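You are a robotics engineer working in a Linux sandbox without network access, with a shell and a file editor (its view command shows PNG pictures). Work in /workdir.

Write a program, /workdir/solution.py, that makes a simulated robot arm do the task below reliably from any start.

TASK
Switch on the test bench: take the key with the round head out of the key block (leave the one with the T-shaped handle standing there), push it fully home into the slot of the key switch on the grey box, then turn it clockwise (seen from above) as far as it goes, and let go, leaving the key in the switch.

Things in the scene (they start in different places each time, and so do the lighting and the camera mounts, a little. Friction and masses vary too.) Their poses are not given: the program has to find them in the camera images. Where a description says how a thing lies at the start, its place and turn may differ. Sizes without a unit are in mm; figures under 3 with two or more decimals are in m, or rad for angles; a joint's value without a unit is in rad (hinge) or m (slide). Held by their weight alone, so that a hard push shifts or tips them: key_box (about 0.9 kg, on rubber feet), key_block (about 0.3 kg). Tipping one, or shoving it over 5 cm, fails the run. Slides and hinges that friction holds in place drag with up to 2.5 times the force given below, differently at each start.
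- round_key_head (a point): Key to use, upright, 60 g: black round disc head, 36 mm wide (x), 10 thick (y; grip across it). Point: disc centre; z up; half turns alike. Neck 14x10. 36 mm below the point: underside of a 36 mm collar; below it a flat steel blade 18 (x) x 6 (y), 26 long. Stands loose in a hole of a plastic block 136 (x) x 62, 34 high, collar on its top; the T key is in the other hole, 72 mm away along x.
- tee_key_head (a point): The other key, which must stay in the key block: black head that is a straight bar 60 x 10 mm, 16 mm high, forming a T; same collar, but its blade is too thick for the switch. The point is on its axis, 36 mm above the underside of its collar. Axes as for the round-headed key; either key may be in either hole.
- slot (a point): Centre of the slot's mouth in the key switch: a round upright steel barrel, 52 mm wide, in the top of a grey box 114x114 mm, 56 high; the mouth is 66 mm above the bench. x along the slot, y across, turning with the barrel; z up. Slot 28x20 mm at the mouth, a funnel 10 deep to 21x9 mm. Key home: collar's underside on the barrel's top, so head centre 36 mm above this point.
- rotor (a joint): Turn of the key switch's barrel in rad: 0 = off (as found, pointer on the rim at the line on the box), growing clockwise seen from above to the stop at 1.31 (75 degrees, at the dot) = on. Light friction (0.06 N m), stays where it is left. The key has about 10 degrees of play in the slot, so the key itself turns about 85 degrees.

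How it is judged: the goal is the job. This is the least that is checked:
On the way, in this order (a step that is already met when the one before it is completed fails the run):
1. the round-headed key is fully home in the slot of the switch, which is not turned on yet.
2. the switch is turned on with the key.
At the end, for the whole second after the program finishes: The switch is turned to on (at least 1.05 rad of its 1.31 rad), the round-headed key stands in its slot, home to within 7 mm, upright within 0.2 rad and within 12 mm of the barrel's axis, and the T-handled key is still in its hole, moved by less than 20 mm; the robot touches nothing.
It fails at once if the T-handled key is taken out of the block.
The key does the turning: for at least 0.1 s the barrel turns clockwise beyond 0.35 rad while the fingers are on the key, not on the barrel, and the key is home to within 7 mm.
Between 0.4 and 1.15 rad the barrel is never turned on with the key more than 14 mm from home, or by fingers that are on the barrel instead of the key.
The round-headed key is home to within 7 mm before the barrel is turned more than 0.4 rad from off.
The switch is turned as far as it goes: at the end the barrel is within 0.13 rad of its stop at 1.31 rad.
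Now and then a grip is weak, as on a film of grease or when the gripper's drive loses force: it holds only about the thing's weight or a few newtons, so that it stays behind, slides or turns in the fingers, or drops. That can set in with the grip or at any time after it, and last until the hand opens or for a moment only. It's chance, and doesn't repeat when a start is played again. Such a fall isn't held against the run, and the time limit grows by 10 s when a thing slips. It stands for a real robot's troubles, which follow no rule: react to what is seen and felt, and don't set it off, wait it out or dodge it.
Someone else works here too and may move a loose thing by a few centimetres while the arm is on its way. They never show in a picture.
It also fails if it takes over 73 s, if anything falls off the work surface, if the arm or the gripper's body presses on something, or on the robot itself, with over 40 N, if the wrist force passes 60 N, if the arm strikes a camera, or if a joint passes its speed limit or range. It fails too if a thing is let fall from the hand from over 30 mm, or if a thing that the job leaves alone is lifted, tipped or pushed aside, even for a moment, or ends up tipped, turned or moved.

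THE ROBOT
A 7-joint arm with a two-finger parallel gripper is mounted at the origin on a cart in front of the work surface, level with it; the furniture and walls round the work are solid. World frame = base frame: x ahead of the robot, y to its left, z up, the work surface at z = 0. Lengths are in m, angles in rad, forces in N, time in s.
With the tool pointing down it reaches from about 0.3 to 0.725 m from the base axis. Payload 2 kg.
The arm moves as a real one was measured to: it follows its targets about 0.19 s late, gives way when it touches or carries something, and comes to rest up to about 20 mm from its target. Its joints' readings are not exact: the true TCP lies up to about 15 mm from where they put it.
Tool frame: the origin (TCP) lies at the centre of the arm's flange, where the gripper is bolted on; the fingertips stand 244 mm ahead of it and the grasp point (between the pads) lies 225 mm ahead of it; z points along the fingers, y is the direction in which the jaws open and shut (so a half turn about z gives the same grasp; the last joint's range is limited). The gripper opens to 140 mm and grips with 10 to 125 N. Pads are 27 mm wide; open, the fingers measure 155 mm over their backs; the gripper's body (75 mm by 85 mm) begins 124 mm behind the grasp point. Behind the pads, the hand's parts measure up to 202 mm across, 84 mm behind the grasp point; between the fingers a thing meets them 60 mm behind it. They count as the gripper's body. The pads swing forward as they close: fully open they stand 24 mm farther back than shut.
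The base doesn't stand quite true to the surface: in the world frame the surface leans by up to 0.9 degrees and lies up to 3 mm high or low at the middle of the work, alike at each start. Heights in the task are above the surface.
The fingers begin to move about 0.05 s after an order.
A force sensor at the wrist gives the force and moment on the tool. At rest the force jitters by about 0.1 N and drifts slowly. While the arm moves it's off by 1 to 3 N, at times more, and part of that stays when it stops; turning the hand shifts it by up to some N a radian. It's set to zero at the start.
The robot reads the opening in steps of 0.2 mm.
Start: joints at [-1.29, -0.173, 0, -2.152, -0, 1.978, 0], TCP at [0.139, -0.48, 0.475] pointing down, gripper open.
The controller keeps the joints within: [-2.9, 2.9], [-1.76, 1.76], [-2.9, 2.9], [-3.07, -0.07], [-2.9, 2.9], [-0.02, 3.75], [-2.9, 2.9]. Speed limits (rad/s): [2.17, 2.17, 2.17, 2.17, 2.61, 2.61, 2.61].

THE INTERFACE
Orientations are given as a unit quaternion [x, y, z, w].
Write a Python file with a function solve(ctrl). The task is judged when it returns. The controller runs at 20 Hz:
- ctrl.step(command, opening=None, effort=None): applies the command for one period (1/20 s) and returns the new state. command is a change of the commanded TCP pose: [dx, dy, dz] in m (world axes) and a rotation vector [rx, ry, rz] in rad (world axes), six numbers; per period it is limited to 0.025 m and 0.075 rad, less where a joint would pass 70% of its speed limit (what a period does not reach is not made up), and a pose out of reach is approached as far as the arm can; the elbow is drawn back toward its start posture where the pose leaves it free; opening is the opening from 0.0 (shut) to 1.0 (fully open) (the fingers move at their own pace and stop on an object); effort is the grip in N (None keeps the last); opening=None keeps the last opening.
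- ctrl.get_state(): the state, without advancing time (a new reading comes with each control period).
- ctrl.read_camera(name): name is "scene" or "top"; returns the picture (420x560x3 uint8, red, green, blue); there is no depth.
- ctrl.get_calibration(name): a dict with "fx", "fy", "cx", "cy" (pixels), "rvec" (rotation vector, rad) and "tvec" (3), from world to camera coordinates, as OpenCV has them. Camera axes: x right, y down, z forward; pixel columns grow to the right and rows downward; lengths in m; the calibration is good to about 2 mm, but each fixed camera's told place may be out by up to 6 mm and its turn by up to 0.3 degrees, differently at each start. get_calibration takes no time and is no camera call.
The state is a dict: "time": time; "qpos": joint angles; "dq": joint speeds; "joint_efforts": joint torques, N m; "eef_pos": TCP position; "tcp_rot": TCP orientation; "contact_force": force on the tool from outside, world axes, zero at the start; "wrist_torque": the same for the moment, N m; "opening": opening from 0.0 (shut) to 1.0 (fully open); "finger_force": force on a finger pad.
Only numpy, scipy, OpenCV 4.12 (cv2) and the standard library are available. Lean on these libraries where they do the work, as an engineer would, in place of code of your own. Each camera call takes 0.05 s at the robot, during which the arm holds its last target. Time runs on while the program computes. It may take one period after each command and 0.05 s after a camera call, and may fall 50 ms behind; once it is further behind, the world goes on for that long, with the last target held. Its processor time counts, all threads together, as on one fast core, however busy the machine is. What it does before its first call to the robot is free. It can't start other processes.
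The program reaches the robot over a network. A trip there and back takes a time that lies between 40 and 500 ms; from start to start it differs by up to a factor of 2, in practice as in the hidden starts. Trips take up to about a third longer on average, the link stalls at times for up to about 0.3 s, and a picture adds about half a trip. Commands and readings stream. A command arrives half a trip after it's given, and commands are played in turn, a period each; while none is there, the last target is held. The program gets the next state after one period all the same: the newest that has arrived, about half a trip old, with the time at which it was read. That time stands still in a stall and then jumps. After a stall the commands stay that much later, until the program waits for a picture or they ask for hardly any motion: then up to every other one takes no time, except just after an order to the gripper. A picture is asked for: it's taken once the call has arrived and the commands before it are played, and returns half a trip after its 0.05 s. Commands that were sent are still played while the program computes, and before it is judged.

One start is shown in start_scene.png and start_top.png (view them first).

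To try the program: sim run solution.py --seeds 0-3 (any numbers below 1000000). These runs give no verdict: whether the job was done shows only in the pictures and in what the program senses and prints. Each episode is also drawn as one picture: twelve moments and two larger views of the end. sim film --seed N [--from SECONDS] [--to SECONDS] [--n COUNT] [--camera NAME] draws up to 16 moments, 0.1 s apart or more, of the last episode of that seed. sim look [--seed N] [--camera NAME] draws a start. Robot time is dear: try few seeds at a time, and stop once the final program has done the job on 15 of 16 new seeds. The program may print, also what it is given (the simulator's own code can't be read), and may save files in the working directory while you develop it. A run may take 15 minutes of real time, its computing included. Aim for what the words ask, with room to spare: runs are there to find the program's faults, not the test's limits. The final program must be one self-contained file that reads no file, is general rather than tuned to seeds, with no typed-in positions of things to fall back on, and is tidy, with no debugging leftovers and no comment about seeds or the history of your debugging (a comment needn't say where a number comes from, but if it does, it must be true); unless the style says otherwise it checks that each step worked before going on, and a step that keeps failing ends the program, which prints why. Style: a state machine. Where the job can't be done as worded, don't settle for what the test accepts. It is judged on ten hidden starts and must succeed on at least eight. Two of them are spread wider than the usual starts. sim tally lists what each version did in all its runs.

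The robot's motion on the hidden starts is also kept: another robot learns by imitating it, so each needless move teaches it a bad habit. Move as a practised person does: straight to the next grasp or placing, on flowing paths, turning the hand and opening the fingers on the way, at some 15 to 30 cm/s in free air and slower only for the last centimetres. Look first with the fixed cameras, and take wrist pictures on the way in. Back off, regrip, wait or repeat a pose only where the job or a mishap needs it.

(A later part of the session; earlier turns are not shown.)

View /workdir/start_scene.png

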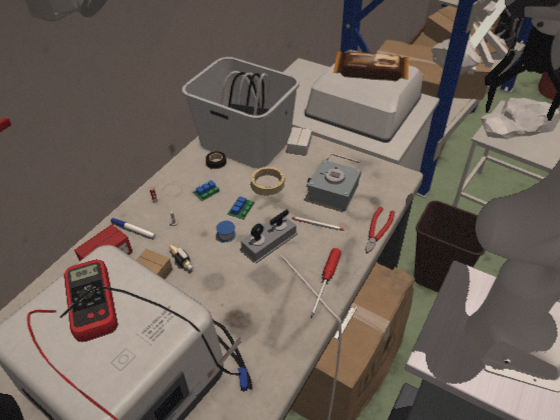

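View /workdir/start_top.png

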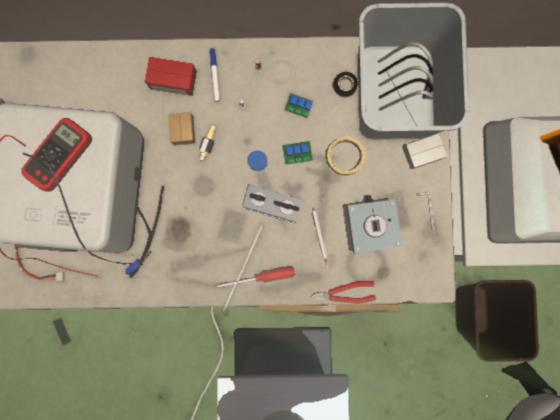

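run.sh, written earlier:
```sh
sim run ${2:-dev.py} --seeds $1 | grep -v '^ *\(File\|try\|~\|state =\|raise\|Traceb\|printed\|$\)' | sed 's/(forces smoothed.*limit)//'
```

```bash
cd /workdir && wc -l solution.py && sed -n 1,520p solution.py
```

```bash
cd /workdir && sed -n 521,1100p solution.py; cat run.sh ed.py dev.py hook_drop.py
```

```text
1156 solution.py
"""Take the round-headed key from its block, put it into the key switch and turn it on.

Things are found by matching their outlines to the edges in the pictures. The fingers and the
wrist's cap are found in the same way, and a Kalman filter over the errors of cameras, joint
readings and bench brings hand and things into one frame. The job itself is a state machine.
"""
import copy
from collections import Counter, deque

import cv2
import numpy as np
from scipy.spatial.transform import Rotation

MM = 1e-3
DEG = np.pi / 180
PERIOD = 0.05


# ---------------------------------------------------------------- geometry

def pose(position=(0, 0, 0), yaw=0.0, pitch=0.0, roll=0.0):
    """4x4 transform: a turn about z, then about the new y, then about the new x."""
    T = np.eye(4)
    T[:3, :3] = Rotation.from_euler("ZYX", [yaw, pitch, roll]).as_matrix()
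    T[:3, 3] = position
    return T


def half_turns(T):
    return [T, T @ pose(yaw=np.pi)]


def coordinates(T, near_yaw=0.0):
    """[x, y, z, yaw, pitch, roll] of a pose."""
    yaw, pitch, roll = Rotation.from_matrix(T[:3, :3]).as_euler("ZYX")
    return np.r_[T[:3, 3], near_yaw + wrap(yaw - near_yaw), pitch, roll]


def from_coordinates(c):
    return pose(c[:3], *c[3:])


def up(c, height):
    return c + [0, 0, height, 0, 0, 0]


def twist(start, end):
    """Shift and rotation vector, in world axes, from one pose to another."""
    return np.r_[end[:3, 3] - start[:3, 3], Rotation.from_matrix(end[:3, :3] @ start[:3, :3].T).as_rotvec()]


def displaced(T, change):
    """Pose T after a twist."""
    result = pose(T[:3, 3] + change[:3])
    result[:3, :3] = Rotation.from_rotvec(change[3:]).as_matrix() @ T[:3, :3]
    return result


def apply(T, points):
    return np.asarray(points) @ T[:3, :3].T + T[:3, 3]


def yaw_of(T):
    return np.arctan2(T[1, 0], T[0, 0])


def upright(T):
    return T[2, 2] > np.cos(12 * DEG)


def wrap(angle, period=2 * np.pi):
    return (angle + period / 2) % period - period / 2


# Per joint: a, d and the twist in quarter turns (modified Denavit-Hartenberg).
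LINKS = [(0, 0.333, 0), (0, 0, -1), (0, 0.316, 1), (0.0825, 0, 1), (-0.0825, 0.384, -1), (0, 0, 1), (0.088, 0.107, 1)]
# The hand's frame lies at the grasp point, with z back along the fingers and y across the pads.
FLANGE_TO_HAND = pose((0, 0, 0.225), roll=np.pi)
HAND_TO_FLANGE = np.linalg.inv(FLANGE_TO_HAND)


def joint_frames(q):
    frames, T = [], np.eye(4)
    for (a, d, sa), c, s in zip(LINKS, np.cos(q), np.sin(q)):
        ca = 1 - abs(sa)
        T = T @ np.array([[c, -s, 0, a], [s * ca, c * ca, -sa, -sa * d], [s * sa, c * sa, ca, ca * d], [0, 0, 0, 1]])
        frames.append(T)
    return np.array(frames)


def jacobian(q):
    frames = joint_frames(q)
    axes, origins = frames[:, :3, 2], frames[:, :3, 3]
    return np.hstack([np.cross(axes, origins[-1] - origins), axes]).T


class Camera:
    def __init__(self, R, centre, focal, middle):
        self.R, self.centre, self.focal, self.middle = R, centre, focal, middle

    @classmethod
    def told(cls, c):
        R = cv2.Rodrigues(np.asarray(c["rvec"], float))[0]
        return cls(R, -R.T @ np.ravel(c["tvec"]), np.array([c["fx"], c["fy"]]), np.array([c["cx"], c["cy"]]))

    def corrected(self, error):
        return Camera(self.R @ cv2.Rodrigues(error[3:])[0], self.centre + error[:3], self.focal, self.middle)

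    def project(self, points):
        p = (points - self.centre) @ self.R.T
        return p[..., :2] / p[..., 2:] * self.focal + self.middle

    def on_plane(self, pixel, point, normal=(0, 0, 1)):
        ray = self.R.T @ np.r_[(pixel - self.middle) / self.focal, 1]
        return self.centre + ray * np.dot(point - self.centre, normal) / np.dot(ray, normal)


# ---------------------------------------------------------------- shapes
# A shape is a list of convex parts (corners, shade); later parts hide earlier ones. The shade says
# how a part stands out from what is around it. BLACK parts merge, and a MASK only hides.
BRIGHT, DARK, EITHER, BLACK, MASK = "bright", "dark", "either", "black", "mask"


def cuboid(x, y, z):
    return np.array([(a, b, c) for a in x for b in y for c in z], float) * MM


def disc(radius, z, x=0, y=0, n=24):
    a = np.linspace(0, 2 * np.pi, n, endpoint=False)
    return np.c_[x + radius * np.cos(a), y + radius * np.sin(a), np.full(n, z)] * MM


def moved(shape, T):
    return [(apply(T, corners), shade) for corners, shade in shape]


def masked(shape):
    return [(corners, MASK) for corners, _ in shape]


# Key, block and switch have their origin where the underside of the round key's collar rests.
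HEAD_HEIGHT, BLADE_LENGTH, BLOCK_HEIGHT, MOUTH_HEIGHT = 36 * MM, 26 * MM, 34 * MM, 66 * MM
KEY_THICKNESS, KEY_WIDTH = 10 * MM, 36 * MM
COLLAR = [(disc(18, 3), BRIGHT)]
NECK = [(cuboid((-7, 7), (-5, 5), (3, 30)), BLACK)]
HEAD = [(np.vstack([disc(18, y, y=36)[:, [0, 2, 1]] for y in (-5, 5)]), BLACK)]
KEY = COLLAR + NECK + HEAD
FREE_KEY = [(cuboid((-9, 9), (-3, 3), (-26, 0)), EITHER), (np.vstack([disc(18, 0), disc(18, 3)]), EITHER)] + NECK + HEAD
TEE = moved(COLLAR + NECK + [(cuboid((-29, 29), (-5, 5), (28, 43)), BLACK)], pose((72 * MM, 0, 0)))
BLOCK_TOP = [(cuboid((-32, 104), (-31, 31), (0,)), EITHER)]
BLOCK = BLOCK_TOP + TEE[:1] + KEY + TEE[1:]
BOX = [(cuboid((57, 72), (-8, 8), (-56, -40)), DARK),  # cable gland
       (cuboid((-57, 57), (-57, 57), (-64, -10)), EITHER), (cuboid((-57, 57), (-57, 57), (-10,)), EITHER),
       *[(disc(3.5, -9, x, y, 8), BRIGHT) for x in (-47.5, 47.5) for y in (-47.5, 47.5)],
       (cuboid((31, 42), (-2, 2), (-10,)), DARK), (disc(3.5, -10, 9.4, -35.5, 8), DARK),  # off and on marks
       (np.vstack([disc(26, -10), disc(26, 0)]), EITHER), (disc(26, 0), BRIGHT)]
SWITCH = BOX + [(cuboid((-14, 14), (-10, 10), (0,)), DARK)]
SWITCH_FROM_ABOVE = SWITCH[2:-3] + SWITCH[-2:] + [(cuboid((-10.5, 10.5), (-4.5, 4.5), (-10,)), DARK)]
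CAP = [(disc(1, 0, n=32) * [34, 32.6, 1], DARK)]
FLANGE_TO_CAP = pose((-0.003, 0, -0.183), pitch=-0.207)
# A fallen key rests on its collar and the end of its head. This is its pose over the spot
# beneath the head's centre, with the head pointing along x.
LYING = pose((0, 0, 9 * MM), pitch=104 * DEG) @ pose((0, 0, -HEAD_HEIGHT), yaw=np.pi / 2)
FALLEN_KEY = moved(FREE_KEY, LYING)


def fingertip(width):
    """The fingertips' z in the hand's frame; the pads swing forward on 100 mm links as they close."""
    return 80.9 * MM - np.sqrt(0.1 ** 2 - (width / 2 - 4.9 * MM) ** 2)


def fingers(width):
    """The fingers' ends in the hand's frame."""
    w, tip = width / MM / 2, fingertip(width) / MM
    shape = []
    for s in (-1, 1):
        shape += [(cuboid((-13.3, 13.3), (s * w, s * (w + 7.2)), (tip, tip + 65)), BLACK),
                  (cuboid((-11, 11), (s * w, s * (w + 12)), (tip + 35, tip + 65)), BLACK)]
    return shape + [(cuboid((-18, 18), (-w - 35, w + 35), (tip + 68, 170)), MASK)]


# ---------------------------------------------------------------- finding shapes in pictures

def outward(sides):
    return sides[:, ::-1] * [1, -1] / (np.hypot(*sides.T)[:, None] + 1e-9)


class Outline:
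    """Points on the edges of a shape that a camera sees at pose T, kept in the shape's frame."""

    def __init__(self, shape, T, camera, spacing=1.5):
        hulls, points, tangents, owner, beside = [], [], [], [], []
        for i, (corners, shade) in enumerate(shape):
            px = camera.project(apply(T, corners))
            order = cv2.convexHull(px.astype(np.float32), returnPoints=False).ravel()
            following = np.roll(order, -1)
            sides, along = px[following] - px[order], corners[following] - corners[order]
            px, corners, normals = px[order], corners[order], outward(sides)
            hulls.append((normals, (px * normals).sum(1), shade))
            if shade == MASK:
                continue
            length = np.hypot(*sides.T)
            ends = np.cumsum(length)
            at = np.arange(spacing / 2, ends[-1], spacing)
            k = np.searchsorted(ends, at)
            share = (1 - (ends[k] - at) / length[k])[:, None]
            points.append(corners[k] + share * along[k])
            tangents.append(along[k] / np.linalg.norm(along[k], axis=1, keepdims=True))
            beside.append(px[k] + share * sides[k] + normals[k])
            owner.append(np.full(len(k), i))
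        owner, beside = np.concatenate(owner), np.vstack(beside)
        shades = np.array([shade for _, shade in shape])[owner]
        keep = np.ones(len(owner), bool)
        for i, (normals, limits, shade) in enumerate(hulls):
            covered = (beside @ normals.T - limits).max(1) < 0.5
            keep &= ~(covered & ((owner < i) | ((owner > i) & (shade == BLACK) & (shades == BLACK))))
        self.points, self.tangents = np.vstack(points)[keep], np.vstack(tangents)[keep]
        self.sign = np.select([shades == BRIGHT, shades == EITHER], [-1.0, 0.0], 1.0)[keep]
        self.unsigned = 0.5 * (self.sign == 0)
        self.weight = max(np.abs(self.sign).sum() + self.unsigned.sum(), 1)

    def pattern(self, normal):
        """What a picture's edge field is expected to hold at the points, weighted."""
        x, y = normal.T
        return np.c_[self.sign * x, self.sign * y, self.unsigned * (x * x - y * y), self.unsigned * 2 * x * y].astype(np.float32)

    def project(self, T, camera):
        """Pixels and outward normals."""
        px = camera.project(apply(T, self.points))
        return px, outward(camera.project(apply(T, self.points + MM * self.tangents)) - px)


class Picture:
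    """The edges in a picture. A score is an outline's mean agreement with them: 0 by chance, at most 1."""
    BORDER = 100
    STANDING = np.diag([0.01, 0.01, 0, 0.2, 0, 0])[[0, 1, 3]]

    def __init__(self, name, image, camera, state):
        self.name, self.image, self.camera, self.state = name, image, camera, state
        smooth = cv2.GaussianBlur(image.astype(np.float32), (0, 0), 0.6)
        gx, gy = (cv2.Sobel(smooth, cv2.CV_32F, *d, scale=1 / 8) for d in ((1, 0), (0, 1)))
        strongest = (gx * gx + gy * gy).argmax(2)[..., None]
        gx, gy = (np.take_along_axis(g, strongest, 2)[..., 0] for g in (gx, gy))
        self.gradient = cv2.merge([gx, gy])
        size = cv2.magnitude(gx, gy) + 1e-6
        x, y, strength = gx / size, gy / size, size / (size + 2.5)
        # The edge's direction, and its doubled direction, which is the same for either shade.
        field = cv2.merge([strength * c for c in (x, y, x * x - y * y, 2 * x * y)])
        self.field = cv2.copyMakeBorder(field, *[self.BORDER] * 4, cv2.BORDER_CONSTANT)

    def without(self, cover):
        """A copy in which no edges are found where the shape cover, in world coordinates, is."""
        blank = copy.copy(self)
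        blank.field = self.field.copy()
        for corners, _ in cover:
            hull = cv2.convexHull(np.rint(self.camera.project(corners) + self.BORDER).astype(np.int32))
            cv2.fillConvexPoly(blank.field, hull, (0, 0, 0, 0))
            cv2.polylines(blank.field, [hull], True, (0, 0, 0, 0), 2)
        return blank

    def edges_at(self, px):
        return cv2.remap(self.field, (px + self.BORDER).astype(np.float32), None, cv2.INTER_LINEAR)

    def score(self, outline, T):
        px, normal = outline.project(T, self.camera)
        return float((self.edges_at(px[None])[0] * outline.pattern(normal)).sum() / outline.weight)

    def search(self, outline, T, reach, normal=(0, 0, 1)):
        """Slide an outline by up to reach pixels in the plane with that normal; returns (score, pose)."""
        px, across = outline.project(T, self.camera)
        size = 2 * reach + 1
        corner = np.rint(px).astype(int) + self.BORDER - reach
        seen = ((corner >= 0) & (corner + size <= self.field.shape[1::-1])).all(1)
        if not seen.any():
            return 0.0, T
        windows = np.lib.stride_tricks.sliding_window_view(self.field, (size, size, 4))
        windows = windows[corner[seen, 1], corner[seen, 0], 0].reshape(-1, size * size, 4)
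        scores = (windows @ outline.pattern(across)[seen, :, None]).sum(0).reshape(size, size)
        _, best, _, at = cv2.minMaxLoc(scores)
        origin = T[:3, 3]
        found = self.camera.on_plane(self.camera.project(origin) + at - reach, origin, normal)
        return best / outline.weight, pose(found - origin) @ T

    def refine(self, shape, T, freedoms, cover=()):
        """Fit a shape to the edges; returns (score, pose).

        Each row of freedoms is a change of coordinates that the pose may make, of the size to be
        expected. cover is a shape in world coordinates that hides it.
        """
        c = coordinates(T)
        for n, span in enumerate((2.5, 2.0, 1.5, 1.5)):
            T = from_coordinates(c)
            if n % 2 == 0:
                outline = Outline(shape + moved(masked(cover), np.linalg.inv(T)), T, self.camera, 1.0)
            if len(outline.points) < 15:
                return 0.0, T
            px, normal = outline.project(T, self.camera)
            steps = np.arange(-span, span + 0.01, 0.125)
            grid = (px[:, None] + steps[:, None] * normal[:, None]).astype(np.float32)
            slope = (cv2.remap(self.gradient, grid, None, cv2.INTER_CUBIC) * normal[:, None]).sum(2)
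            slope = np.where(outline.sign[:, None] == 0, np.abs(slope), outline.sign[:, None] * slope)
            peak = slope.argmax(1)
            strength = np.maximum(slope.max(1), 0) * (peak > 0) * (peak < len(steps) - 1)
            weight = np.where(outline.sign == 0, 0.15, 1) * strength ** 2 / (strength ** 2 + 8 ** 2)
            J = np.stack([((self.camera.project(apply(from_coordinates(c + 0.01 * f), outline.points)) - px)
                           * normal).sum(1) / 0.01 for f in freedoms], 1)
            change = np.zeros(len(freedoms))
            for _ in range(4):
                w = weight / (1 + ((steps[peak] - J @ change) / (span / 3)) ** 2)
                change = np.linalg.solve(J.T @ (w[:, None] * J) + np.eye(len(change)), J.T @ (w * steps[peak]))
            c = c + change @ freedoms
        T = from_coordinates(c)
        return self.score(outline, T), T

    def find_standing(self, shape, T, reach, turns=(0.0,), cover=()):
        """Find a shape that stands near pose T, at that height; returns (score, pose)."""
        clear, trials = self.without(cover) if cover else self, [T @ pose(yaw=turn) for turn in turns]
        _, T = best_of(clear.search(Outline(shape, trial, self.camera), trial, reach) for trial in trials)
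        return self.refine(shape, T, self.STANDING, cover)

    def find_shifted(self, shape, T, reach, cover=()):
        """Find a shape by sliding it across the line of sight; returns (score, pose)."""
        clear = self.without(cover) if cover else self
        _, T = clear.search(Outline(shape, T, self.camera), T, reach, self.camera.R[2])
        return self.refine(shape, T, 0.01 * np.hstack([self.camera.R[:2], np.zeros((2, 3))]), cover)

    def candidates(self, shape, T, count):
        """Likeliest poses of a shape, set as in T but anywhere in reach and at any turn (top view)."""
        cell, rim, layer = 2.5 * MM, 50, 0.04
        xs, ys = np.arange(0.16, 0.86, cell), np.arange(-0.6, 0.6, cell)
        middle = pose((xs.mean(), 0, 0))
        outline = Outline(shape, middle @ T, self.camera, 3.0)
        levels = np.rint((apply(T, outline.points)[:, 2] - T[2, 3]) / layer).astype(int)
        response = {}
        for level in set(levels):
            grid = np.dstack(np.broadcast_arrays(xs[:, None], ys[None], T[2, 3] + level * layer))
            ux, uy = cv2.split(self.edges_at(self.camera.project(grid)))[:2]
            signed = [cv2.dilate(cv2.addWeighted(ux, np.cos(a), uy, np.sin(a), 0), None)[::2, ::2].copy()
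                      for a in np.arange(16) * np.pi / 8]
            response[level] = signed + [0.6 * np.maximum(signed[i], signed[i + 8]) for i in range(8)]
        rows, columns = len(xs[rim:-rim:2]), len(ys[rim:-rim:2])
        tries = []
        for turn in np.arange(0, 360, 5) * DEG:
            turned = pose(yaw=turn) @ T
            _, normal = outline.project(middle @ turned, self.camera)
            ways = np.rint(np.arctan2(normal[:, 1], normal[:, 0]) * 8 / np.pi).astype(int)
            ways = np.where(outline.sign == 0, 16 + ways % 8, (ways + 8 * (outline.sign < 0)) % 16)
            cells = np.rint((apply(turned, outline.points)[:, :2] / cell + rim) / 2).astype(int)
            total = np.zeros((rows, columns), np.float32)
            for level, way, (i, j) in zip(levels, ways, cells):
                total += response[level][way][i:i + rows, j:j + columns]
            i, j = np.unravel_index(total.argmax(), total.shape)
            tries.append((total[i, j], xs[rim + 2 * i], ys[rim + 2 * j], turn))
        chosen = []
        for _, x, y, turn in sorted(tries, reverse=True):
            if all(np.hypot(x - c[0], y - c[1]) > 0.02 or abs(wrap(turn - c[2])) > 0.4 for c in chosen):
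                chosen.append((x, y, turn))
        return [pose((x, y, 0), turn) @ T for x, y, turn in chosen[:count]]


def best_of(matches):
    return max(matches, key=lambda match: match[0])


# ---------------------------------------------------------------- one frame for cameras, arm and things

class World:
    """Kalman filter over the errors of cameras, joint readings and bench, and the things' places."""
    # Each part's starting value and spread; those of arm and bench come from a calibration of this cell.
    CAMERA = ([0] * 6, [2.8 * MM] * 3 + [0.13 * DEG] * 3)
    PARTS = {"top": CAMERA, "scene": CAMERA,
             "joints": ([-0.0009, 0.0115, 0.0077, -0.0067, 0.0109, -0.0035, 0], [0.0025] * 7),
             "flange": ([0.4 * MM, -0.2 * MM, 0.4 * MM], [0.7 * MM] * 3),
             "cap": ([0.7 * MM, 0.8 * MM, 3.1 * MM], [0.5 * MM] * 3),
             "bench": ([0, 0, -0.0078], [0.7 * MM, 0.003, 0.003]),
             "block": ([0, 0], [1, 1]), "switch": ([0, 0], [1, 1])}
    HEIGHTS = {"block": BLOCK_HEIGHT, "switch": MOUTH_HEIGHT}
    MIDDLES = {"block": (36 * MM, 0, 15 * MM), "switch": (0, 0, 0)}

    def __init__(self, cameras):
        self.told = cameras
        means, spreads = zip(*self.PARTS.values())
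        ends = np.cumsum([len(m) for m in means])
        self.at = {name: slice(end - len(m), end) for name, m, end in zip(self.PARTS, means, ends)}
        self.x = np.concatenate(means, dtype=float)
        self.P = np.diag(np.concatenate(spreads) ** 2)
        self.yaw = {}

    def part(self, name, x=None):
        return (self.x if x is None else x)[self.at[name]]

    def camera(self, name, x=None):
        return self.told[name].corrected(self.part(name, x))

    def bench(self, xy, x=None):
        return self.part("bench", x) @ [1, xy[0] - 0.5, xy[1]]

    def thing(self, name, x=None):
        xy = self.part(name, x)
        return pose((*xy, self.HEIGHTS[name] + self.bench(xy, x)), self.yaw[name])

    def flange(self, q, x=None):
        T = joint_frames(q + self.part("joints", x))[-1]
        T[:3, 3] += self.part("flange", x)
        return T

    def hand(self, q, x=None):
        return self.flange(q, x) @ FLANGE_TO_HAND

    def cap(self, q, x=None):
        """The round cap on top of the wrist; it doesn't turn with the last joint."""
        T = self.flange(np.r_[q[:6], 0], x)
        T[:3, 3] = apply(T, self.part("cap", x))
        return T @ FLANGE_TO_CAP

    def observe(self, picture, model, seen, point=(0, 0, 0), noise=0.4):
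        """Take in that the frame model(x) was seen at pose seen; False if that is not believable."""
        def pixel(x):
            return self.camera(picture.name, x).project(apply(model(x), point))

        expected = pixel(self.x)
        H = np.stack([(pixel(self.x + d) - expected) / 1e-5 for d in 1e-5 * np.eye(len(self.x))], 1)
        surprise = picture.camera.project(apply(seen, point)) - expected
        inverse = np.linalg.inv(H @ self.P @ H.T + noise ** 2 * np.eye(2))
        if surprise @ inverse @ surprise > 4.5 ** 2:
            return False
        gain = self.P @ H.T @ inverse
        self.x = self.x + gain @ surprise
        self.P = self.P - gain @ H @ self.P
        self.P = (self.P + self.P.T) / 2
        return True

    def place(self, name, sightings):
        """Put a thing where it was seen, given (picture, pose) pairs; its former place is forgotten."""
        at, first = self.at[name], sightings[0][1]
        self.P[at], self.P[:, at] = 0, 0
        self.P[at, at] = 0.05 ** 2 * np.eye(2)
        self.x[at] = first[:2, 3]
        self.yaw[name] = yaw_of(first) + np.mean([wrap(yaw_of(T) - yaw_of(first)) for _, T in sightings])
        for picture, T in sightings:
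            self.observe(picture, lambda x: self.thing(name, x), T, self.MIDDLES[name])


# ---------------------------------------------------------------- moving the arm

class Arm:
    """Leads the hand along paths, making up for joint friction and for where the arm comes to rest."""
    JOINT_SPRING = np.diag([40, 30, 50, 25, 35, 25, 10])
    TOOL_SPRING = np.diag([400, 400, 400, 15, 15, 15])
    FRICTION = np.array([0.35, 0.45, 0.35, 0.6, 0.75, 0.62, 0.45])
    ELBOW_RETURN = 0.04  # share of the third joint's angle that the controller takes back per period
    LIMITS = np.array([[-2.9, -1.76, -2.9, -3.07, -2.9, -0.02, -2.9], [2.9, 1.76, 2.9, -0.07, 2.9, 3.75, 2.9]])
    MAX_STEP = 0.6 * PERIOD * np.array([2.17] * 4 + [2.61] * 3)
    STROKE = 0.14
    FREE, HELD = True, False

    def __init__(self, ctrl, world):
        self.ctrl, self.world = ctrl, world
        self.state = ctrl.get_state()
        self.goal = np.zeros(6)  # where the hand should be
        self.drift = np.zeros(6)  # where it comes to rest, less where it is told to go
        self.history = deque(maxlen=30)  # where it has been told to go
        self.sent = self.sent_joints = None  # the controller's target for the flange, and for the joints
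        self.rebase()
        self.heading = np.zeros(7)
        self.forces = deque([np.zeros(6)] * 3, 3)
        self.trip = 0.2

    @property
    def hand(self):
        return self.world.hand(self.state["qpos"])

    @property
    def place(self):
        return coordinates(self.hand, self.goal[3])

    @property
    def speed(self):
        return np.linalg.norm(jacobian(self.state["qpos"])[:3] @ self.state["dq"])

    @property
    def width(self):
        return self.state["opening"] * self.STROKE

    @property
    def wrench(self):
        return np.median(self.forces, axis=0)

    @property
    def delay(self):
        """Periods from a command until the readings show it."""
        return round((0.19 + 1.15 * self.trip) / PERIOD)

    def joint_motion(self, q, target):
        """How the controller moves the joints in one period to bring the flange to target."""
        J = jacobian(q)
        inverse = np.linalg.pinv(J)
        return inverse @ twist(joint_frames(q)[-1], target) - self.ELBOW_RETURN * q[2] * (np.eye(7) - inverse @ J)[:, 2]

    def joint_margin(self, waypoints):
        """How near a path through these coordinates would come to a joint's limit."""
        q, margin = self.sent_joints, np.inf
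        for start, end in zip([self.goal] + waypoints, waypoints):
            for c in np.linspace(start, end, 40):
                q = q + self.joint_motion(q, from_coordinates(c) @ HAND_TO_FLANGE)
                margin = min(margin, (q - self.LIMITS[0]).min(), (self.LIMITS[1] - q).min())
        return margin

    def joint_step(self, start, end):
        """How the joints move for one period's move of the hand between these poses."""
        flange, motion = joint_frames(self.sent_joints)[-1], twist(start @ HAND_TO_FLANGE, end @ HAND_TO_FLANGE)
        return self.joint_motion(self.sent_joints, displaced(flange, motion))

    def friction_lead(self):
        """How far the target must run ahead for the arm's springs to overcome the joints' friction."""
        self.heading = np.clip(self.heading + self.joint_step(self.history[-2], self.history[-1]) / 0.004, -1, 1)
        J = jacobian(self.sent_joints)
        return J @ np.linalg.solve(self.JOINT_SPRING + J.T @ self.TOOL_SPRING @ J, self.FRICTION * self.heading)

    def learn_drift(self):
```

```text
        """Compare the readings with the commands of about one delay ago, along the axes that hardly move."""
        reading = joint_frames(self.state["qpos"])[-1] @ FLANGE_TO_HAND
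        drifts = np.array([twist(self.history[-self.delay + i], reading) for i in (-5, -3, -1, 1)])
        travel = np.abs(twist(self.history[-self.delay - 5], self.history[-1]))
        if np.linalg.norm(travel[:3]) < 0.09 and np.linalg.norm(travel[3:]) < 0.2:
            quiet = travel < [0.014] * 3 + [0.04] * 3
            self.drift += 0.25 * quiet * (np.clip(self.drift, drifts.min(0), drifts.max(0)) - self.drift)

    def step(self, goal, track, width=None, effort=None):
        """One period towards goal. While the hand is FREE, its drift from the commands is learnt."""
        if track:
            self.learn_drift()
        self.goal = np.array(goal)
        q = self.sent_joints
        misreading = twist(joint_frames(q)[-1] @ FLANGE_TO_HAND, self.world.hand(q))
        self.history.append(displaced(from_coordinates(goal), -misreading - self.drift))
        command = twist(self.sent, self.history[-1] @ HAND_TO_FLANGE) + self.friction_lead()
        command /= max(1, np.linalg.norm(command[:3]) / 0.024, np.linalg.norm(command[3:]) / 0.072)
        self.sent = displaced(self.sent, command)
        self.sent_joints = self.sent_joints + self.joint_motion(self.sent_joints, self.sent)
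        opening = None if width is None else float(np.clip(width / self.STROKE, 0, 1))
        self.state = self.ctrl.step(command, opening, effort)
        self.forces.append(np.r_[self.state["contact_force"], self.state["wrist_torque"]])

    def follow(self, legs, track=FREE, width=None, until=None, blend=0.5, turn_speed=1.0):
        """Go along legs (coordinates, speed) with rounded corners; False if until() cut it short."""
        path = [self.goal]
        for end, speed in legs:
            gap = end - path[-1]
            seconds = max(np.linalg.norm(gap[:3]) / speed, np.linalg.norm(gap[3:]) / turn_speed)
            path += list(np.linspace(path[-1], end, max(int(np.ceil(seconds / PERIOD)), 1) + 1)[1:])
        window = np.hanning(round(blend / PERIOD) + 2)[1:-1]
        steps = [np.convolve(column, window / window.sum()) for column in np.diff(path, axis=0).T]
        goals = np.vstack([self.goal, self.goal + np.cumsum(steps, axis=1).T])
        last, progress, first_width = len(goals) - 1, 0.0, self.width

        def goal_at(s):
            return np.array([np.interp(s, np.arange(last + 1), column) for column in goals.T])

        while progress < last:
            needed = self.joint_step(from_coordinates(self.goal), from_coordinates(goal_at(progress + 1)))
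            load = np.abs(needed / self.MAX_STEP).max()
            progress = min(progress + 1 / np.clip(load, 1, 5), last)
            self.step(goal_at(progress), track, width and first_width + (width - first_width) * progress / last)
            if until and until():
                return False
        return True

    def hold(self, periods, track=HELD, until=None):
        """Stay; True as soon as until() holds."""
        for _ in range(periods):
            if until and until():
                return True
            self.step(self.goal, track)
        return bool(until and until())

    def look(self, *names, settle=6):
        self.hold(settle)
        shots = []
        for name in names:
            shots.append((name, self.ctrl.read_camera(name), self.ctrl.get_state()))
        if len(shots) > 1:
            self.trip = float(np.clip((shots[1][2]["time"] - shots[0][2]["time"] - 0.05) / 1.5, 0.05, 0.5))
        self.state = shots[-1][2]
        self.history.extend([self.history[-1]] * self.history.maxlen)
        return [Picture(name, image, self.world.camera(name), state) for name, image, state in shots]

    def rebase(self):
        """With the arm at rest in free air, count on from where the hand is now."""
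        reading = joint_frames(self.state["qpos"])[-1]
        gap = np.full(6, np.inf) if self.sent is None else twist(reading, self.sent)
        if np.linalg.norm(gap[:3]) > 0.025 or np.linalg.norm(gap[3:]) > 5 * DEG:  # commands have been cut short
            self.sent, self.sent_joints = reading, np.array(self.state["qpos"])
            self.history.extend([reading @ FLANGE_TO_HAND] * self.history.maxlen)
        self.goal = self.place
        self.drift = twist(self.history[-1], reading @ FLANGE_TO_HAND)


# ---------------------------------------------------------------- the job

class Failure(Exception):
    pass


class Job:
    """Each state is a method that does one step, checks it and returns the next state."""
    TRIES = 6
    FAST, SLOW = 0.28, 0.07
    WIDE, OPEN, AJAR = 50 * MM, 45 * MM, 28 * MM
    GRIP_FORCE = 50
    GRIP_HEIGHT = 32 * MM
    HOVER = 68 * MM
    KEY_TURN = 85 * DEG
    LEAN = 50 * DEG

    def __init__(self, ctrl):
        self.world = World({name: Camera.told(ctrl.get_calibration(name)) for name in ("top", "scene")})
        self.arm = Arm(ctrl, self.world)
        self.out_of_view = self.arm.goal
        self.first_top = None
        self.holder = "block"      # what the key stands in, when it isn't in the hand
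        self.key_yaw = 0.0         # the key's turn in its holder
        self.in_hand = np.eye(4)   # the key's pose in the hand's frame
        self.spot = None           # where a fallen key lies
        self.lean = 0.0            # the hand's lean for picking it up
        self.push = self.push_gauge()
        self.hand_seen = self.stop_felt = False

    def run(self):
        visits, state = Counter(), self.survey
        while state:
            visits[state.__name__] += 1
            if visits[state.__name__] > self.TRIES:
                raise Failure(f"the step '{state.__name__}' has not worked in {self.TRIES} tries")
            self.say(state.__name__)
            state = state()

    def say(self, text):
        print(f"{self.arm.state['time']:5.1f} s  {text}")

    # ------------------------------------------------------------ seeing

    def seen_fingers(self, picture):
        state = picture.state
        return moved(fingers(state["opening"] * Arm.STROKE), self.world.hand(state["qpos"]))

    def see_cap(self, picture):
        q = picture.state["qpos"]
        picture.camera = self.world.camera(picture.name)
        score, T = picture.find_shifted(CAP, self.world.cap(q), 16)
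        return score > 0.6 and self.world.observe(picture, lambda x: self.world.cap(q, x), T, noise=0.6)

    def see_fingers(self, picture, cover):
        q, shape = picture.state["qpos"], fingers(picture.state["opening"] * Arm.STROKE)
        picture.camera = self.world.camera(picture.name)
        score, T = picture.find_shifted(shape, self.world.hand(q), 8, cover)
        return score > 0.5 and self.world.observe(picture, lambda x: self.world.hand(q, x), T)

    def see_hand(self, top, scene, keys):
        """Correct the empty hand's pose by the wrist's cap and by the fingers, where the keys don't blur them."""
        keys = [part for part in keys if part[1] == BLACK]
        seen = [self.see_cap(top), self.see_cap(scene)] if upright(self.arm.hand) else [self.see_fingers(top, keys)]
        seen.append(self.see_fingers(scene, keys))
        self.hand_seen = self.hand_seen or sum(seen) >= 2
        self.arm.rebase()

    def see_again(self, picture, name, shape, least=0.27, cover=()):
        """Look whether a thing is still in its place, and follow it if not; False if it isn't seen."""
        picture.camera = self.world.camera(picture.name)
        before, cover = self.world.thing(name), self.seen_fingers(picture) + list(cover)
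        score, T = picture.refine(shape, before, Picture.STANDING, cover)
        elsewhere = picture.find_standing(shape, before, 28, np.arange(-3, 4) * 5 * DEG, cover)
        if elsewhere[0] > score + 0.04:
            score, T = elsewhere
        if score < least:
            return False
        change = twist(before, T)
        if np.linalg.norm(change[:2]) > 4 * MM or abs(change[5]) > 4 * DEG:
            self.say(f"the {name} has moved by {np.linalg.norm(change[:2]) / MM:.0f} mm")
            self.world.place(name, [(picture, T)])
        return True

    def see_key_in(self, picture, holder):
        """The turn of the key if it stands home in the block or the switch, else None."""
        base, cover = self.world.thing(holder), self.seen_fingers(picture)
        turns = np.arange(-10, 2) * 10 * DEG if holder == "switch" else [0.0]
        score, T = picture.find_standing(NECK + HEAD, base, 2, turns, cover)
        change = twist(base, T)
        return change[5] if score > 0.65 and np.linalg.norm(change[:2]) < 6 * MM else None

    def see_fallen_key(self, top, scene):
        """The spot where the key lies on the bench, the block or the box, or None."""
        changed = cv2.blur(cv2.absdiff(top.image, self.first_top.image).max(2), (7, 7))
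        matches = [(0.0, None)]
        for guess in top.candidates(FALLEN_KEY, np.eye(4), 6):
            pixel = top.camera.project(guess[:3, 3])
            if changed[int(pixel[1]), int(pixel[0])] < 15:
                continue
            for height in (0, BLOCK_HEIGHT, MOUTH_HEIGHT - 0.01):
                position = top.camera.on_plane(pixel, np.array([0, 0, height + self.world.bench(guess[:2, 3])]))
                above, T = top.find_standing(FALLEN_KEY, pose(position, yaw_of(guess)), 4, (-0.2, 0, 0.2))
                aside, _ = scene.find_standing(FALLEN_KEY, T, 2)
                matches.append((above + max(aside, 0.3 if height == 0 else 0), T if above > 0.4 else None))
        return best_of(matches)[1]

    def see_key_by_rim(self, picture):
        """The pose in the hand's frame of a key that is held by its rim and seen from above, or None."""
        picture.camera = self.world.camera(picture.name)
        hand = self.world.hand(picture.state["qpos"])
        expected = hand @ self.in_hand
        score, key = picture.find_standing(KEY, expected, 3, cover=self.seen_fingers(picture))
        return np.linalg.inv(hand) @ pose(key[:3, 3] - expected[:3, 3]) @ expected if score > 0.3 else None

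    def see_held_key(self, picture):
        """The held key's pose in the hand's frame, or None; it can only slide and turn between the pads."""
        camera = picture.camera = self.world.camera(picture.name)
        hand, pads = self.world.hand(picture.state["qpos"]), fingers(picture.state["opening"] * Arm.STROKE)
        column, row = np.rint(camera.project(apply(hand, (0, 0, 0.01)))).astype(int)
        black = np.median(picture.image[row - 3:row + 4, column - 2:column + 3])
        silhouette = Picture(picture.name, np.minimum(picture.image, np.uint8(min(black + 30, 255))), camera, picture.state)
        x0, _, z0 = apply(self.in_hand, (0, 0, HEAD_HEIGHT))

        def match(x, z, pitch):
            """(evidence less a charge for having slipped, the hand's pose, the key's pose in it, x, z)"""
            key = pose((x, 0, z), pitch=pitch) @ pose((0, 0, -HEAD_HEIGHT))
            outline = Outline(moved(FREE_KEY, key) + pads, hand, camera, 1.0)
            score, T = picture.search(outline, hand, 2, hand[:3, 1])
            charge = 8 * min(np.hypot(x - x0, z - z0) / 0.008, 1) + 12 * (pitch != 0)
            return (score + silhouette.score(outline, T)) * outline.weight - charge, T, key, x, z

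        shifts = [(x0, z0)] + [(x * MM, z * MM) for x in range(-8, 9, 4) for z in range(-24, 17, 4)]
        x, z = best_of(match(x, z, 0) for x, z in shifts)[3:]
        _, T, key, _, _ = best_of(match(x, z, pitch * DEG) for pitch in (0, -14, 14, -24, 24, -34, 34, -44, 44))
        slides = np.hstack([0.004 * hand[:3, [0, 2]].T, np.zeros((2, 3))])
        _, T = picture.refine(moved(FREE_KEY, key) + pads, T, slides)
        score, key = picture.refine(FREE_KEY, T @ key, slides, moved(pads, T))
        return np.linalg.inv(hand) @ key if score > 0.2 else None

    # ------------------------------------------------------------ planning

    def standing_key(self):
        return self.world.thing(self.holder) @ pose(yaw=self.key_yaw)

    def turn_left(self):
        """How far the key has still to turn."""
        return max(self.KEY_TURN + self.key_yaw, 0.0)

    def within_wrist_range(self, poses, reserve=0.0):
        """Coordinates of those hand poses that leave the last joint a clockwise turn of reserve."""
        bearing = np.arctan2(poses[0][1, 3], poses[0][0, 3])
        options = [coordinates(T, bearing) for T in poses]
        return [c for c in options if -2.65 < bearing - c[3] < 2.65 - reserve]

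    def grasp_pose(self):
        """The grasp with the least turning of the hand, to it and on to the switch."""
        grasp = self.standing_key() @ pose((0, 0, self.GRIP_HEIGHT))
        yaw = self.arm.goal[3]
        if self.holder == "switch":
            return min(self.within_wrist_range(half_turns(grasp), self.turn_left()), key=lambda c: abs(c[3] - yaw))
        slots = self.within_wrist_range(half_turns(self.world.thing("switch")), self.KEY_TURN)
        return min(self.within_wrist_range(half_turns(grasp)),
                   key=lambda c: 1.2 * abs(c[3] - yaw) + min(abs(slot[3] - c[3]) for slot in slots))

    def slot_poses(self, in_hand):
        """Both hand poses that have a key, so held, home in the slot."""
        return [key @ np.linalg.inv(in_hand) for key in half_turns(self.world.thing("switch") @ pose(yaw=self.key_yaw))]

    def leaning_slot_pose(self, in_hand, near_yaw):
        """With the key held by its rim, the hand leans to the robot's left, over the open bench."""
        return coordinates(max(self.slot_poses(in_hand), key=lambda T: T[1, 2]), near_yaw)

    def slot_pose(self):
        yaw = self.arm.goal[3]
        if self.by_rim():
            return self.leaning_slot_pose(self.in_hand, yaw)
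        return min(self.within_wrist_range(self.slot_poses(self.in_hand), self.turn_left()), key=lambda c: abs(c[3] - yaw))

    def across(self, start, end):
        """Legs of a fast move that keeps clear of the robot's base."""
        gap = (end - start)[:2]
        nearest = start + (end - start) * np.clip(-start[:2] @ gap / max(gap @ gap, 1e-9), 0, 1)
        radius = np.linalg.norm(nearest[:2])
        if radius > min(0.36, np.linalg.norm(start[:2]), np.linalg.norm(end[:2])) - 0.01:
            return [(end, self.FAST)]
        nearest[:2] *= 0.36 / radius
        return [(nearest, self.FAST), (end, self.FAST)]

    def blocked(self, points, margin):
        """How many of these points lie within margin of the box or the block, seen from above."""
        count = 0
        for name, middle, half in (("switch", (0, 0), (57, 57)), ("block", (36, 0), (68, 31))):
            local = apply(np.linalg.inv(self.world.thing(name)), points)[:, :2] / MM
            count += (np.abs(local - middle) < np.add(half, margin / MM)).all(1).sum()
        return count

    def clutter(self, points):
        """How many of these points lie on an edge in the first picture of the bench."""
< truncated lines 278-329 >
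...om now."""
        free = self.arm.wrench[2]
        return lambda: self.arm.wrench[2] - free

    def close_on(self, thickness):
        """Close the fingers gently; True if they hold something of that thickness."""
        arm = self.arm
        for width in [*np.linspace(arm.width, thickness - 2 * MM, 7)[1:], 0]:
            arm.step(arm.goal, Arm.HELD, width, self.GRIP_FORCE)
        arm.hold(arm.delay + 8, until=lambda: self.empty() or (not self.weak() and arm.width < thickness + 3 * MM))
        return abs(arm.width - thickness) < 4 * MM

    def take_along(self, legs, turn_speed=1.0):
        """Lift the key and go along legs. False if it is lost, or was set down again as the grip went weak."""
        arm, start, push = self.arm, self.arm.goal, self.push_gauge()

        def failing():
            return self.empty() or (self.weak() and np.linalg.norm((arm.goal - start)[:3]) < 0.03)

        if arm.follow(legs, until=failing, turn_speed=turn_speed):
            return True
        self.say("the key has slipped out" if self.empty() else "the grip has gone weak")
        if not self.empty():
            arm.follow([(start, self.SLOW)], Arm.HELD, until=lambda: push() > 6, blend=0.2)
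            arm.hold(4)
        return False

    def open_to(self, width):
        arm, before = self.arm, self.arm.width
        arm.step(arm.goal, Arm.HELD, width)
        if not arm.hold(30, until=lambda: arm.width > min(before + 4 * MM, width - MM)):
            raise Failure("the fingers don't open")

    # ------------------------------------------------------------ states

    def survey(self):
        """Find the switch and the block, with the round key in whichever hole."""
        top, scene = self.arm.look("top", "scene", settle=0)
        self.first_top = top
        for name, shape, from_above, count in (("switch", SWITCH, SWITCH_FROM_ABOVE, 4), ("block", BLOCK, BLOCK, 2)):
            matches = []
            for guess in top.candidates(from_above, pose((0, 0, World.HEIGHTS[name])), count):
                above, T = top.find_standing(from_above, guess, 4)
                aside, U = scene.find_standing(shape, T, 12)
                matches.append((above + aside, above, aside, T, U))
            _, above, aside, T, U = best_of(matches)
            if above < 0.35:
                self.say(f"the {name} is not to be seen")
                return self.survey
            self.world.place(name, [(top, T), (scene, U)] if aside > 0.27 else [(top, T)])
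        return self.approach

    def approach(self):
        """Go over the key, and look at it and the fingers together."""
        arm, hover = self.arm, up(self.grasp_pose(), self.HOVER)
        if np.linalg.norm((hover - arm.goal)[:2]) > 0.03:
            arm.follow(self.across(arm.goal, up(hover, 0.025)) + [(hover, 0.12)], width=self.OPEN, blend=0.6)
        else:
            risen, righted = np.r_[arm.goal[:2], hover[2], arm.goal[3:]], np.r_[hover[:3], arm.goal[3], 0, 0]
            arm.follow([(risen, 0.15), (righted, 0.15), (hover, 0.15)], width=self.OPEN)
        top, scene = arm.look("top", "scene")
        self.see_hand(top, scene, moved(BLOCK if self.holder == "block" else KEY, self.standing_key()))
        if not self.hand_seen:
            self.say("the hand is not to be seen")
            return self.approach
        if self.holder == "block":
            self.see_again(scene, "switch", SWITCH, least=0.5)
        seen = self.see_again(scene, self.holder, BLOCK if self.holder == "block" else BOX)
        if not seen or self.see_key_in(scene, self.holder) is None:
            self.say(f"the key is not to be seen in the {self.holder}")
            return self.search
        return self.grasp

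    def grasp(self):
        """Come down astride the key's head and close on it."""
        arm, grasp = self.arm, self.grasp_pose()
        push = self.push = self.push_gauge()

        def lined_up():
            error = (arm.place - grasp)[:3] @ from_coordinates(grasp)[:3, :3]
            return (np.abs(error) < np.array([3, 1.8, 3]) * MM).all() and arm.speed < 0.025

        above, aside = arm.goal[2] - grasp[2], np.linalg.norm((grasp - arm.goal)[:2])
        legs = [(up(grasp, above if aside > 0.012 else 0.045), 0.12)] if above > 0.045 else []
        if arm.follow(legs + [(grasp, self.SLOW)], width=self.AJAR, until=lambda: push() > 6, blend=0.35):
            arm.hold(25, Arm.FREE, lambda: push() > 6 or lined_up())
        if push() > 6:
            self.say("the fingers have met something")
            return self.approach
        if not self.close_on(KEY_THICKNESS):
            self.say("the fingers have not closed on the key's head")
            self.open_to(self.OPEN)
            return self.approach
        self.in_hand = pose(apply(np.linalg.inv(arm.hand), self.standing_key()[:3, 3]) * [1, 0, 1])
        if self.weak():
            return self.regrip
        return self.carry if self.holder == "block" else self.press

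    def regrip(self):
        """Let go of the key where it stands, to take a new grip."""
        self.open_to(self.AJAR)
        return self.grasp

    def carry(self):
        """Draw the key straight out of its hole and take it over the slot."""
        start, hover = self.arm.goal, up(self.slot_pose(), BLADE_LENGTH + 0.03)
        clear = up(start, hover[2] + 0.018 - start[2])
        legs = [(up(start, 0.035), self.SLOW), (clear, 0.2)] + self.across(clear, up(hover, 0.018)) + [(hover, 0.1)]
        if self.take_along(legs, turn_speed=1.1):
            return self.aim
        if not self.empty():
            return self.regrip
        return self.approach if np.linalg.norm((self.arm.place - start)[:2]) < 0.02 else self.search

    def aim(self):
        """Look at slot, fingers and key together."""
        top, scene = self.arm.look("top", "scene")
        if self.empty():
            self.say("the key has slipped out")
            return self.search
        if self.by_rim():
            picture, shape, in_hand = top, SWITCH_FROM_ABOVE, self.see_key_by_rim(top)
        else:
            if upright(self.arm.hand):
                self.see_cap(top)
            picture, shape, in_hand = scene, SWITCH, self.see_held_key(scene)
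        self.arm.rebase()
        if in_hand is None or not self.see_again(picture, "switch", shape, cover=moved(FREE_KEY, self.arm.hand @ in_hand)):
            self.say("the key or the slot is not to be seen")
            return self.aim
        print(np.round(coordinates(self.in_hand) * 1e3, 1), np.round(coordinates(in_hand) * 1e3, 1))
        self.in_hand = in_hand
        return self.insert

    def insert(self):
        """Lead the blade into the slot's funnel."""
        arm, home = self.arm, self.slot_pose()
        push = self.push = self.push_gauge()
        aside = np.linalg.norm((home - arm.goal)[:2])
        legs = [(up(home, BLADE_LENGTH + (0.024 if aside > 0.012 else 0.016)), 0.1), (home, 0.035)]
        arm.follow(legs, until=lambda: arm.place[2] - home[2] < BLADE_LENGTH - 0.002 or push() > 4, blend=0.3)
        return self.press

    def press(self):
        """Push the key down until it bears, and tell by the depth whether it is home."""
        arm, home = self.arm, self.slot_pose()

        def bearing():
            return self.push() > 5 or self.empty()

        if arm.follow([(up(arm.goal, home[2] - 0.026 - arm.goal[2]), 0.035)], Arm.HELD, until=bearing, blend=0.05):
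            arm.hold(arm.delay + 4, until=bearing)
        print("insert", np.round((arm.place - home) * 1e3, 1), arm.wrench)
        if self.empty():
            self.say("the key has slipped out")
            return self.search
        if arm.place[2] - home[2] > 7 * MM:
            self.say("the key has not gone home")
            arm.follow([(up(home, BLADE_LENGTH + 0.03), self.SLOW)], Arm.HELD)
            return self.aim
        self.holder = "switch"
        if self.by_rim():
            self.open_to(self.WIDE)
            return self.approach
        head = apply(self.in_hand, (0, 0, HEAD_HEIGHT))
        if self.weak() or np.linalg.norm(head) > 14 * MM or not upright(self.in_hand):
            self.say("the grip is too poor for turning")
            return self.regrip
        return self.turn

    def turn(self):
        """Turn clockwise about the key's axis, the last degrees slowly, until the stop is felt."""
        arm, left, drags = self.arm, self.turn_left(), []
        start = np.r_[arm.place[:2], arm.place[2] - 0.006, arm.goal[3:]]
        axis, free = apply(from_coordinates(start), self.in_hand[:3, 3]), arm.wrench[5]

        def turned(angle):
            return coordinates(pose(axis, -angle) @ pose(-axis) @ from_coordinates(start), start[3] - angle)

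        def turn_to_go():
            return left - (start[3] - arm.place[3])

        def ended():
            torque = arm.wrench[5] - free
            if 12 * DEG < turn_to_go() < left - 18 * DEG:
                drags.append(torque)
            self.stop_felt = turn_to_go() < 8 * DEG and torque > (np.median(drags) if drags else 0.15) + 0.08
            strayed = np.linalg.norm((apply(arm.hand, self.in_hand[:3, 3]) - axis)[:2]) > 15 * MM
            return self.stop_felt or self.weak() or strayed or torque > 0.7

        quick = [(turned(a), self.SLOW) for a in np.linspace(0, left, 5)[1:]]
        if arm.follow(quick, Arm.HELD, until=ended, blend=0.3):
            arm.follow([(turned(left + 22 * DEG), self.SLOW)], Arm.HELD, until=ended, blend=0.05, turn_speed=8 * DEG)
        print("turn", turn_to_go() / DEG, arm.wrench, np.median(drags))
        self.key_yaw = max(turn_to_go(), 0) - self.KEY_TURN
        if self.stop_felt:
            return self.release
        self.say("the grip has gone weak" if self.weak() else "the stop has not been felt")
        return self.regrip if self.weak() else self.release

    def release(self):
        """Let go, draw back and look whether the key stands in the switch, turned."""
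        arm = self.arm
        arm.follow([(arm.place, self.SLOW)], Arm.HELD, blend=0.05)
        self.open_to(self.OPEN)
        arm.follow([(up(arm.goal, self.HOVER + 0.012), 0.15)], Arm.HELD, blend=0.4)
        scene, = arm.look("scene", settle=2)
        self.see_again(scene, "switch", BOX)
        turn = self.see_key_in(scene, "switch")
        if turn is None:
            self.say("the key is not to be seen in the switch")
            return self.search
        print("final", turn / DEG)
        self.key_yaw = turn
        return self.conclude

    def conclude(self):
        """With the key standing in the switch: finish if the stop was felt and the key is seen turned."""
        if self.stop_felt and self.turn_left() < 30 * DEG:
            self.say("done: the switch is on")
            return None
        return self.approach

    # ------------------------------------------------------------ states for a lost key

    def search(self):
        """Get the arm out of the cameras' way and find the key, wherever it has ended up."""
        arm = self.arm
        self.open_to(self.WIDE)
        rise = up(arm.goal, max(0.17 - arm.goal[2], 0))
        arm.follow([(rise, 0.2)] + self.across(rise, self.out_of_view))
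        top, scene = arm.look("top", "scene")
        arm.rebase()
        self.see_again(top, "switch", SWITCH_FROM_ABOVE)
        self.see_again(top, "block", BLOCK_TOP + TEE)
        for holder in ("block", "switch"):
            turn = self.see_key_in(scene, holder)
            if turn is not None:
                self.holder, self.key_yaw = holder, turn if holder == "switch" else 0.0
                return self.conclude if holder == "switch" else self.approach
        self.spot = self.see_fallen_key(top, scene)
        if self.spot is None:
            self.say("the key is neither standing nor lying flat anywhere in sight")
            return self.search
        self.key_yaw, self.lean = 0.0, self.LEAN if self.awkwardness(self.spot) < 1 else 0.0
        return self.pinch

    def pinch(self):
        """Take the fallen key by the rim of its head: leaning over it if there is room, else from above."""
        arm, hover = self.arm, up(self.pinch_pose(), 0.04)
        if np.linalg.norm((hover - arm.goal)[:2]) > 0.05:
            arm.follow(self.across(arm.goal, up(hover, 0.08)) + [(hover, 0.12)], width=self.WIDE)
sim run ${2:-dev.py} --seeds $1 | grep -v '^ *\(File\|try\|~\|state =\|raise\|Traceb\|printed\|$\)' | sed 's/(forces smoothed.*limit)//'
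class Ed:
    def __init__(s,f='solution.py'): s.f=f;s.s=open(f).read()
    def rep(s,a,b):
        assert s.s.count(a)==1,(s.s.count(a),a)
        s.s=s.s.replace(a,b)
    def between(s,a,b,new):
        i=s.s.index(a);j=s.s.index(b,i) if b else len(s.s);s.s=s.s[:i]+new+s.s[j:]
    def save(s): open(s.f,'w').write(s.s)
import pickle,time,numpy as np,traceback
G={'__name__':'sol'}
exec(compile(open('/workdir/solution.py').read(),'solution.py','exec'),G)
HOOK=open('/workdir/hook.py').read()
def solve(ctrl):
    log=[];pics=[];fits=[];obs=[];ev=[]
    Arm,Picture,World,Job=G['Arm'],G['Picture'],G['World'],G['Job']
    s0=Arm.step
    def step(self,*a,**k):
        s0(self,*a,**k);log.append(dict(self.state,goal=self.goal.copy(),place=self.place,drift=self.drift.copy()))
    Arm.step=step
    p0=Picture.__init__
    def init(self,name,image,camera,state):
        p0(self,name,image,camera,state);self.id=len(pics);pics.append(dict(name=name,image=image,state=state,cam=dict(vars(camera))))
    Picture.__init__=init
    r0=Picture.refine
    def refine(self,shape,T,fr,cover=()):
        r=r0(self,shape,T,fr,cover);fits.append(dict(pic=self.id,shape=shape,T=r[1],T0=T,score=r[0],cover=cover,cam=dict(vars(self.camera))));return r
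    Picture.refine=refine
    y0=Job.say
    def say(self,t): ev.append((len(log),t));y0(self,t)
    Job.say=say
    exec(HOOK,G)
    job=Job(ctrl)
    try: job.run()
    except BaseException as e: print(traceback.format_exc()[-500:])
    fn='/workdir/data/r_%d.pkl'%(time.time_ns()//1000%10**10)
    w=job.world;np.set_printoptions(precision=1,suppress=True)
    print(fn,'trip %.2f'%job.arm.trip,'bench',w.part('bench')*1e3,'cap',w.part('cap')*1e3,'j',w.part('joints')*1e3)
    pickle.dump(dict(log=log,pics=pics,fits=fits,ev=ev,x=w.x,P=w.P,cal={n:ctrl.get_calibration(n) for n in('top','scene')}),open(fn,'wb'))
_carry=Job.carry
def carry(self):
    if not hasattr(self,'dropped'):
        self.dropped=True;arm=self.arm;s0=arm.step;p0=arm.goal[:2].copy();p1=self.world.thing('switch')[:2,3]
        import time
        share=np.random.default_rng(time.time_ns()).uniform(.15,.7);n=[0];print('drop at',share)
        def step(goal,track,width=None,effort=None):
            if n[0] or np.linalg.norm(goal[:2]-p0)>share*np.linalg.norm(p1-p0):
                n[0]+=1
                if n[0]==1: width=.0125
                if n[0]==6: width=0;del arm.step
            s0(goal,track,width,effort)
        arm.step=step
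    return _carry(self)
Job.carry=carry
```

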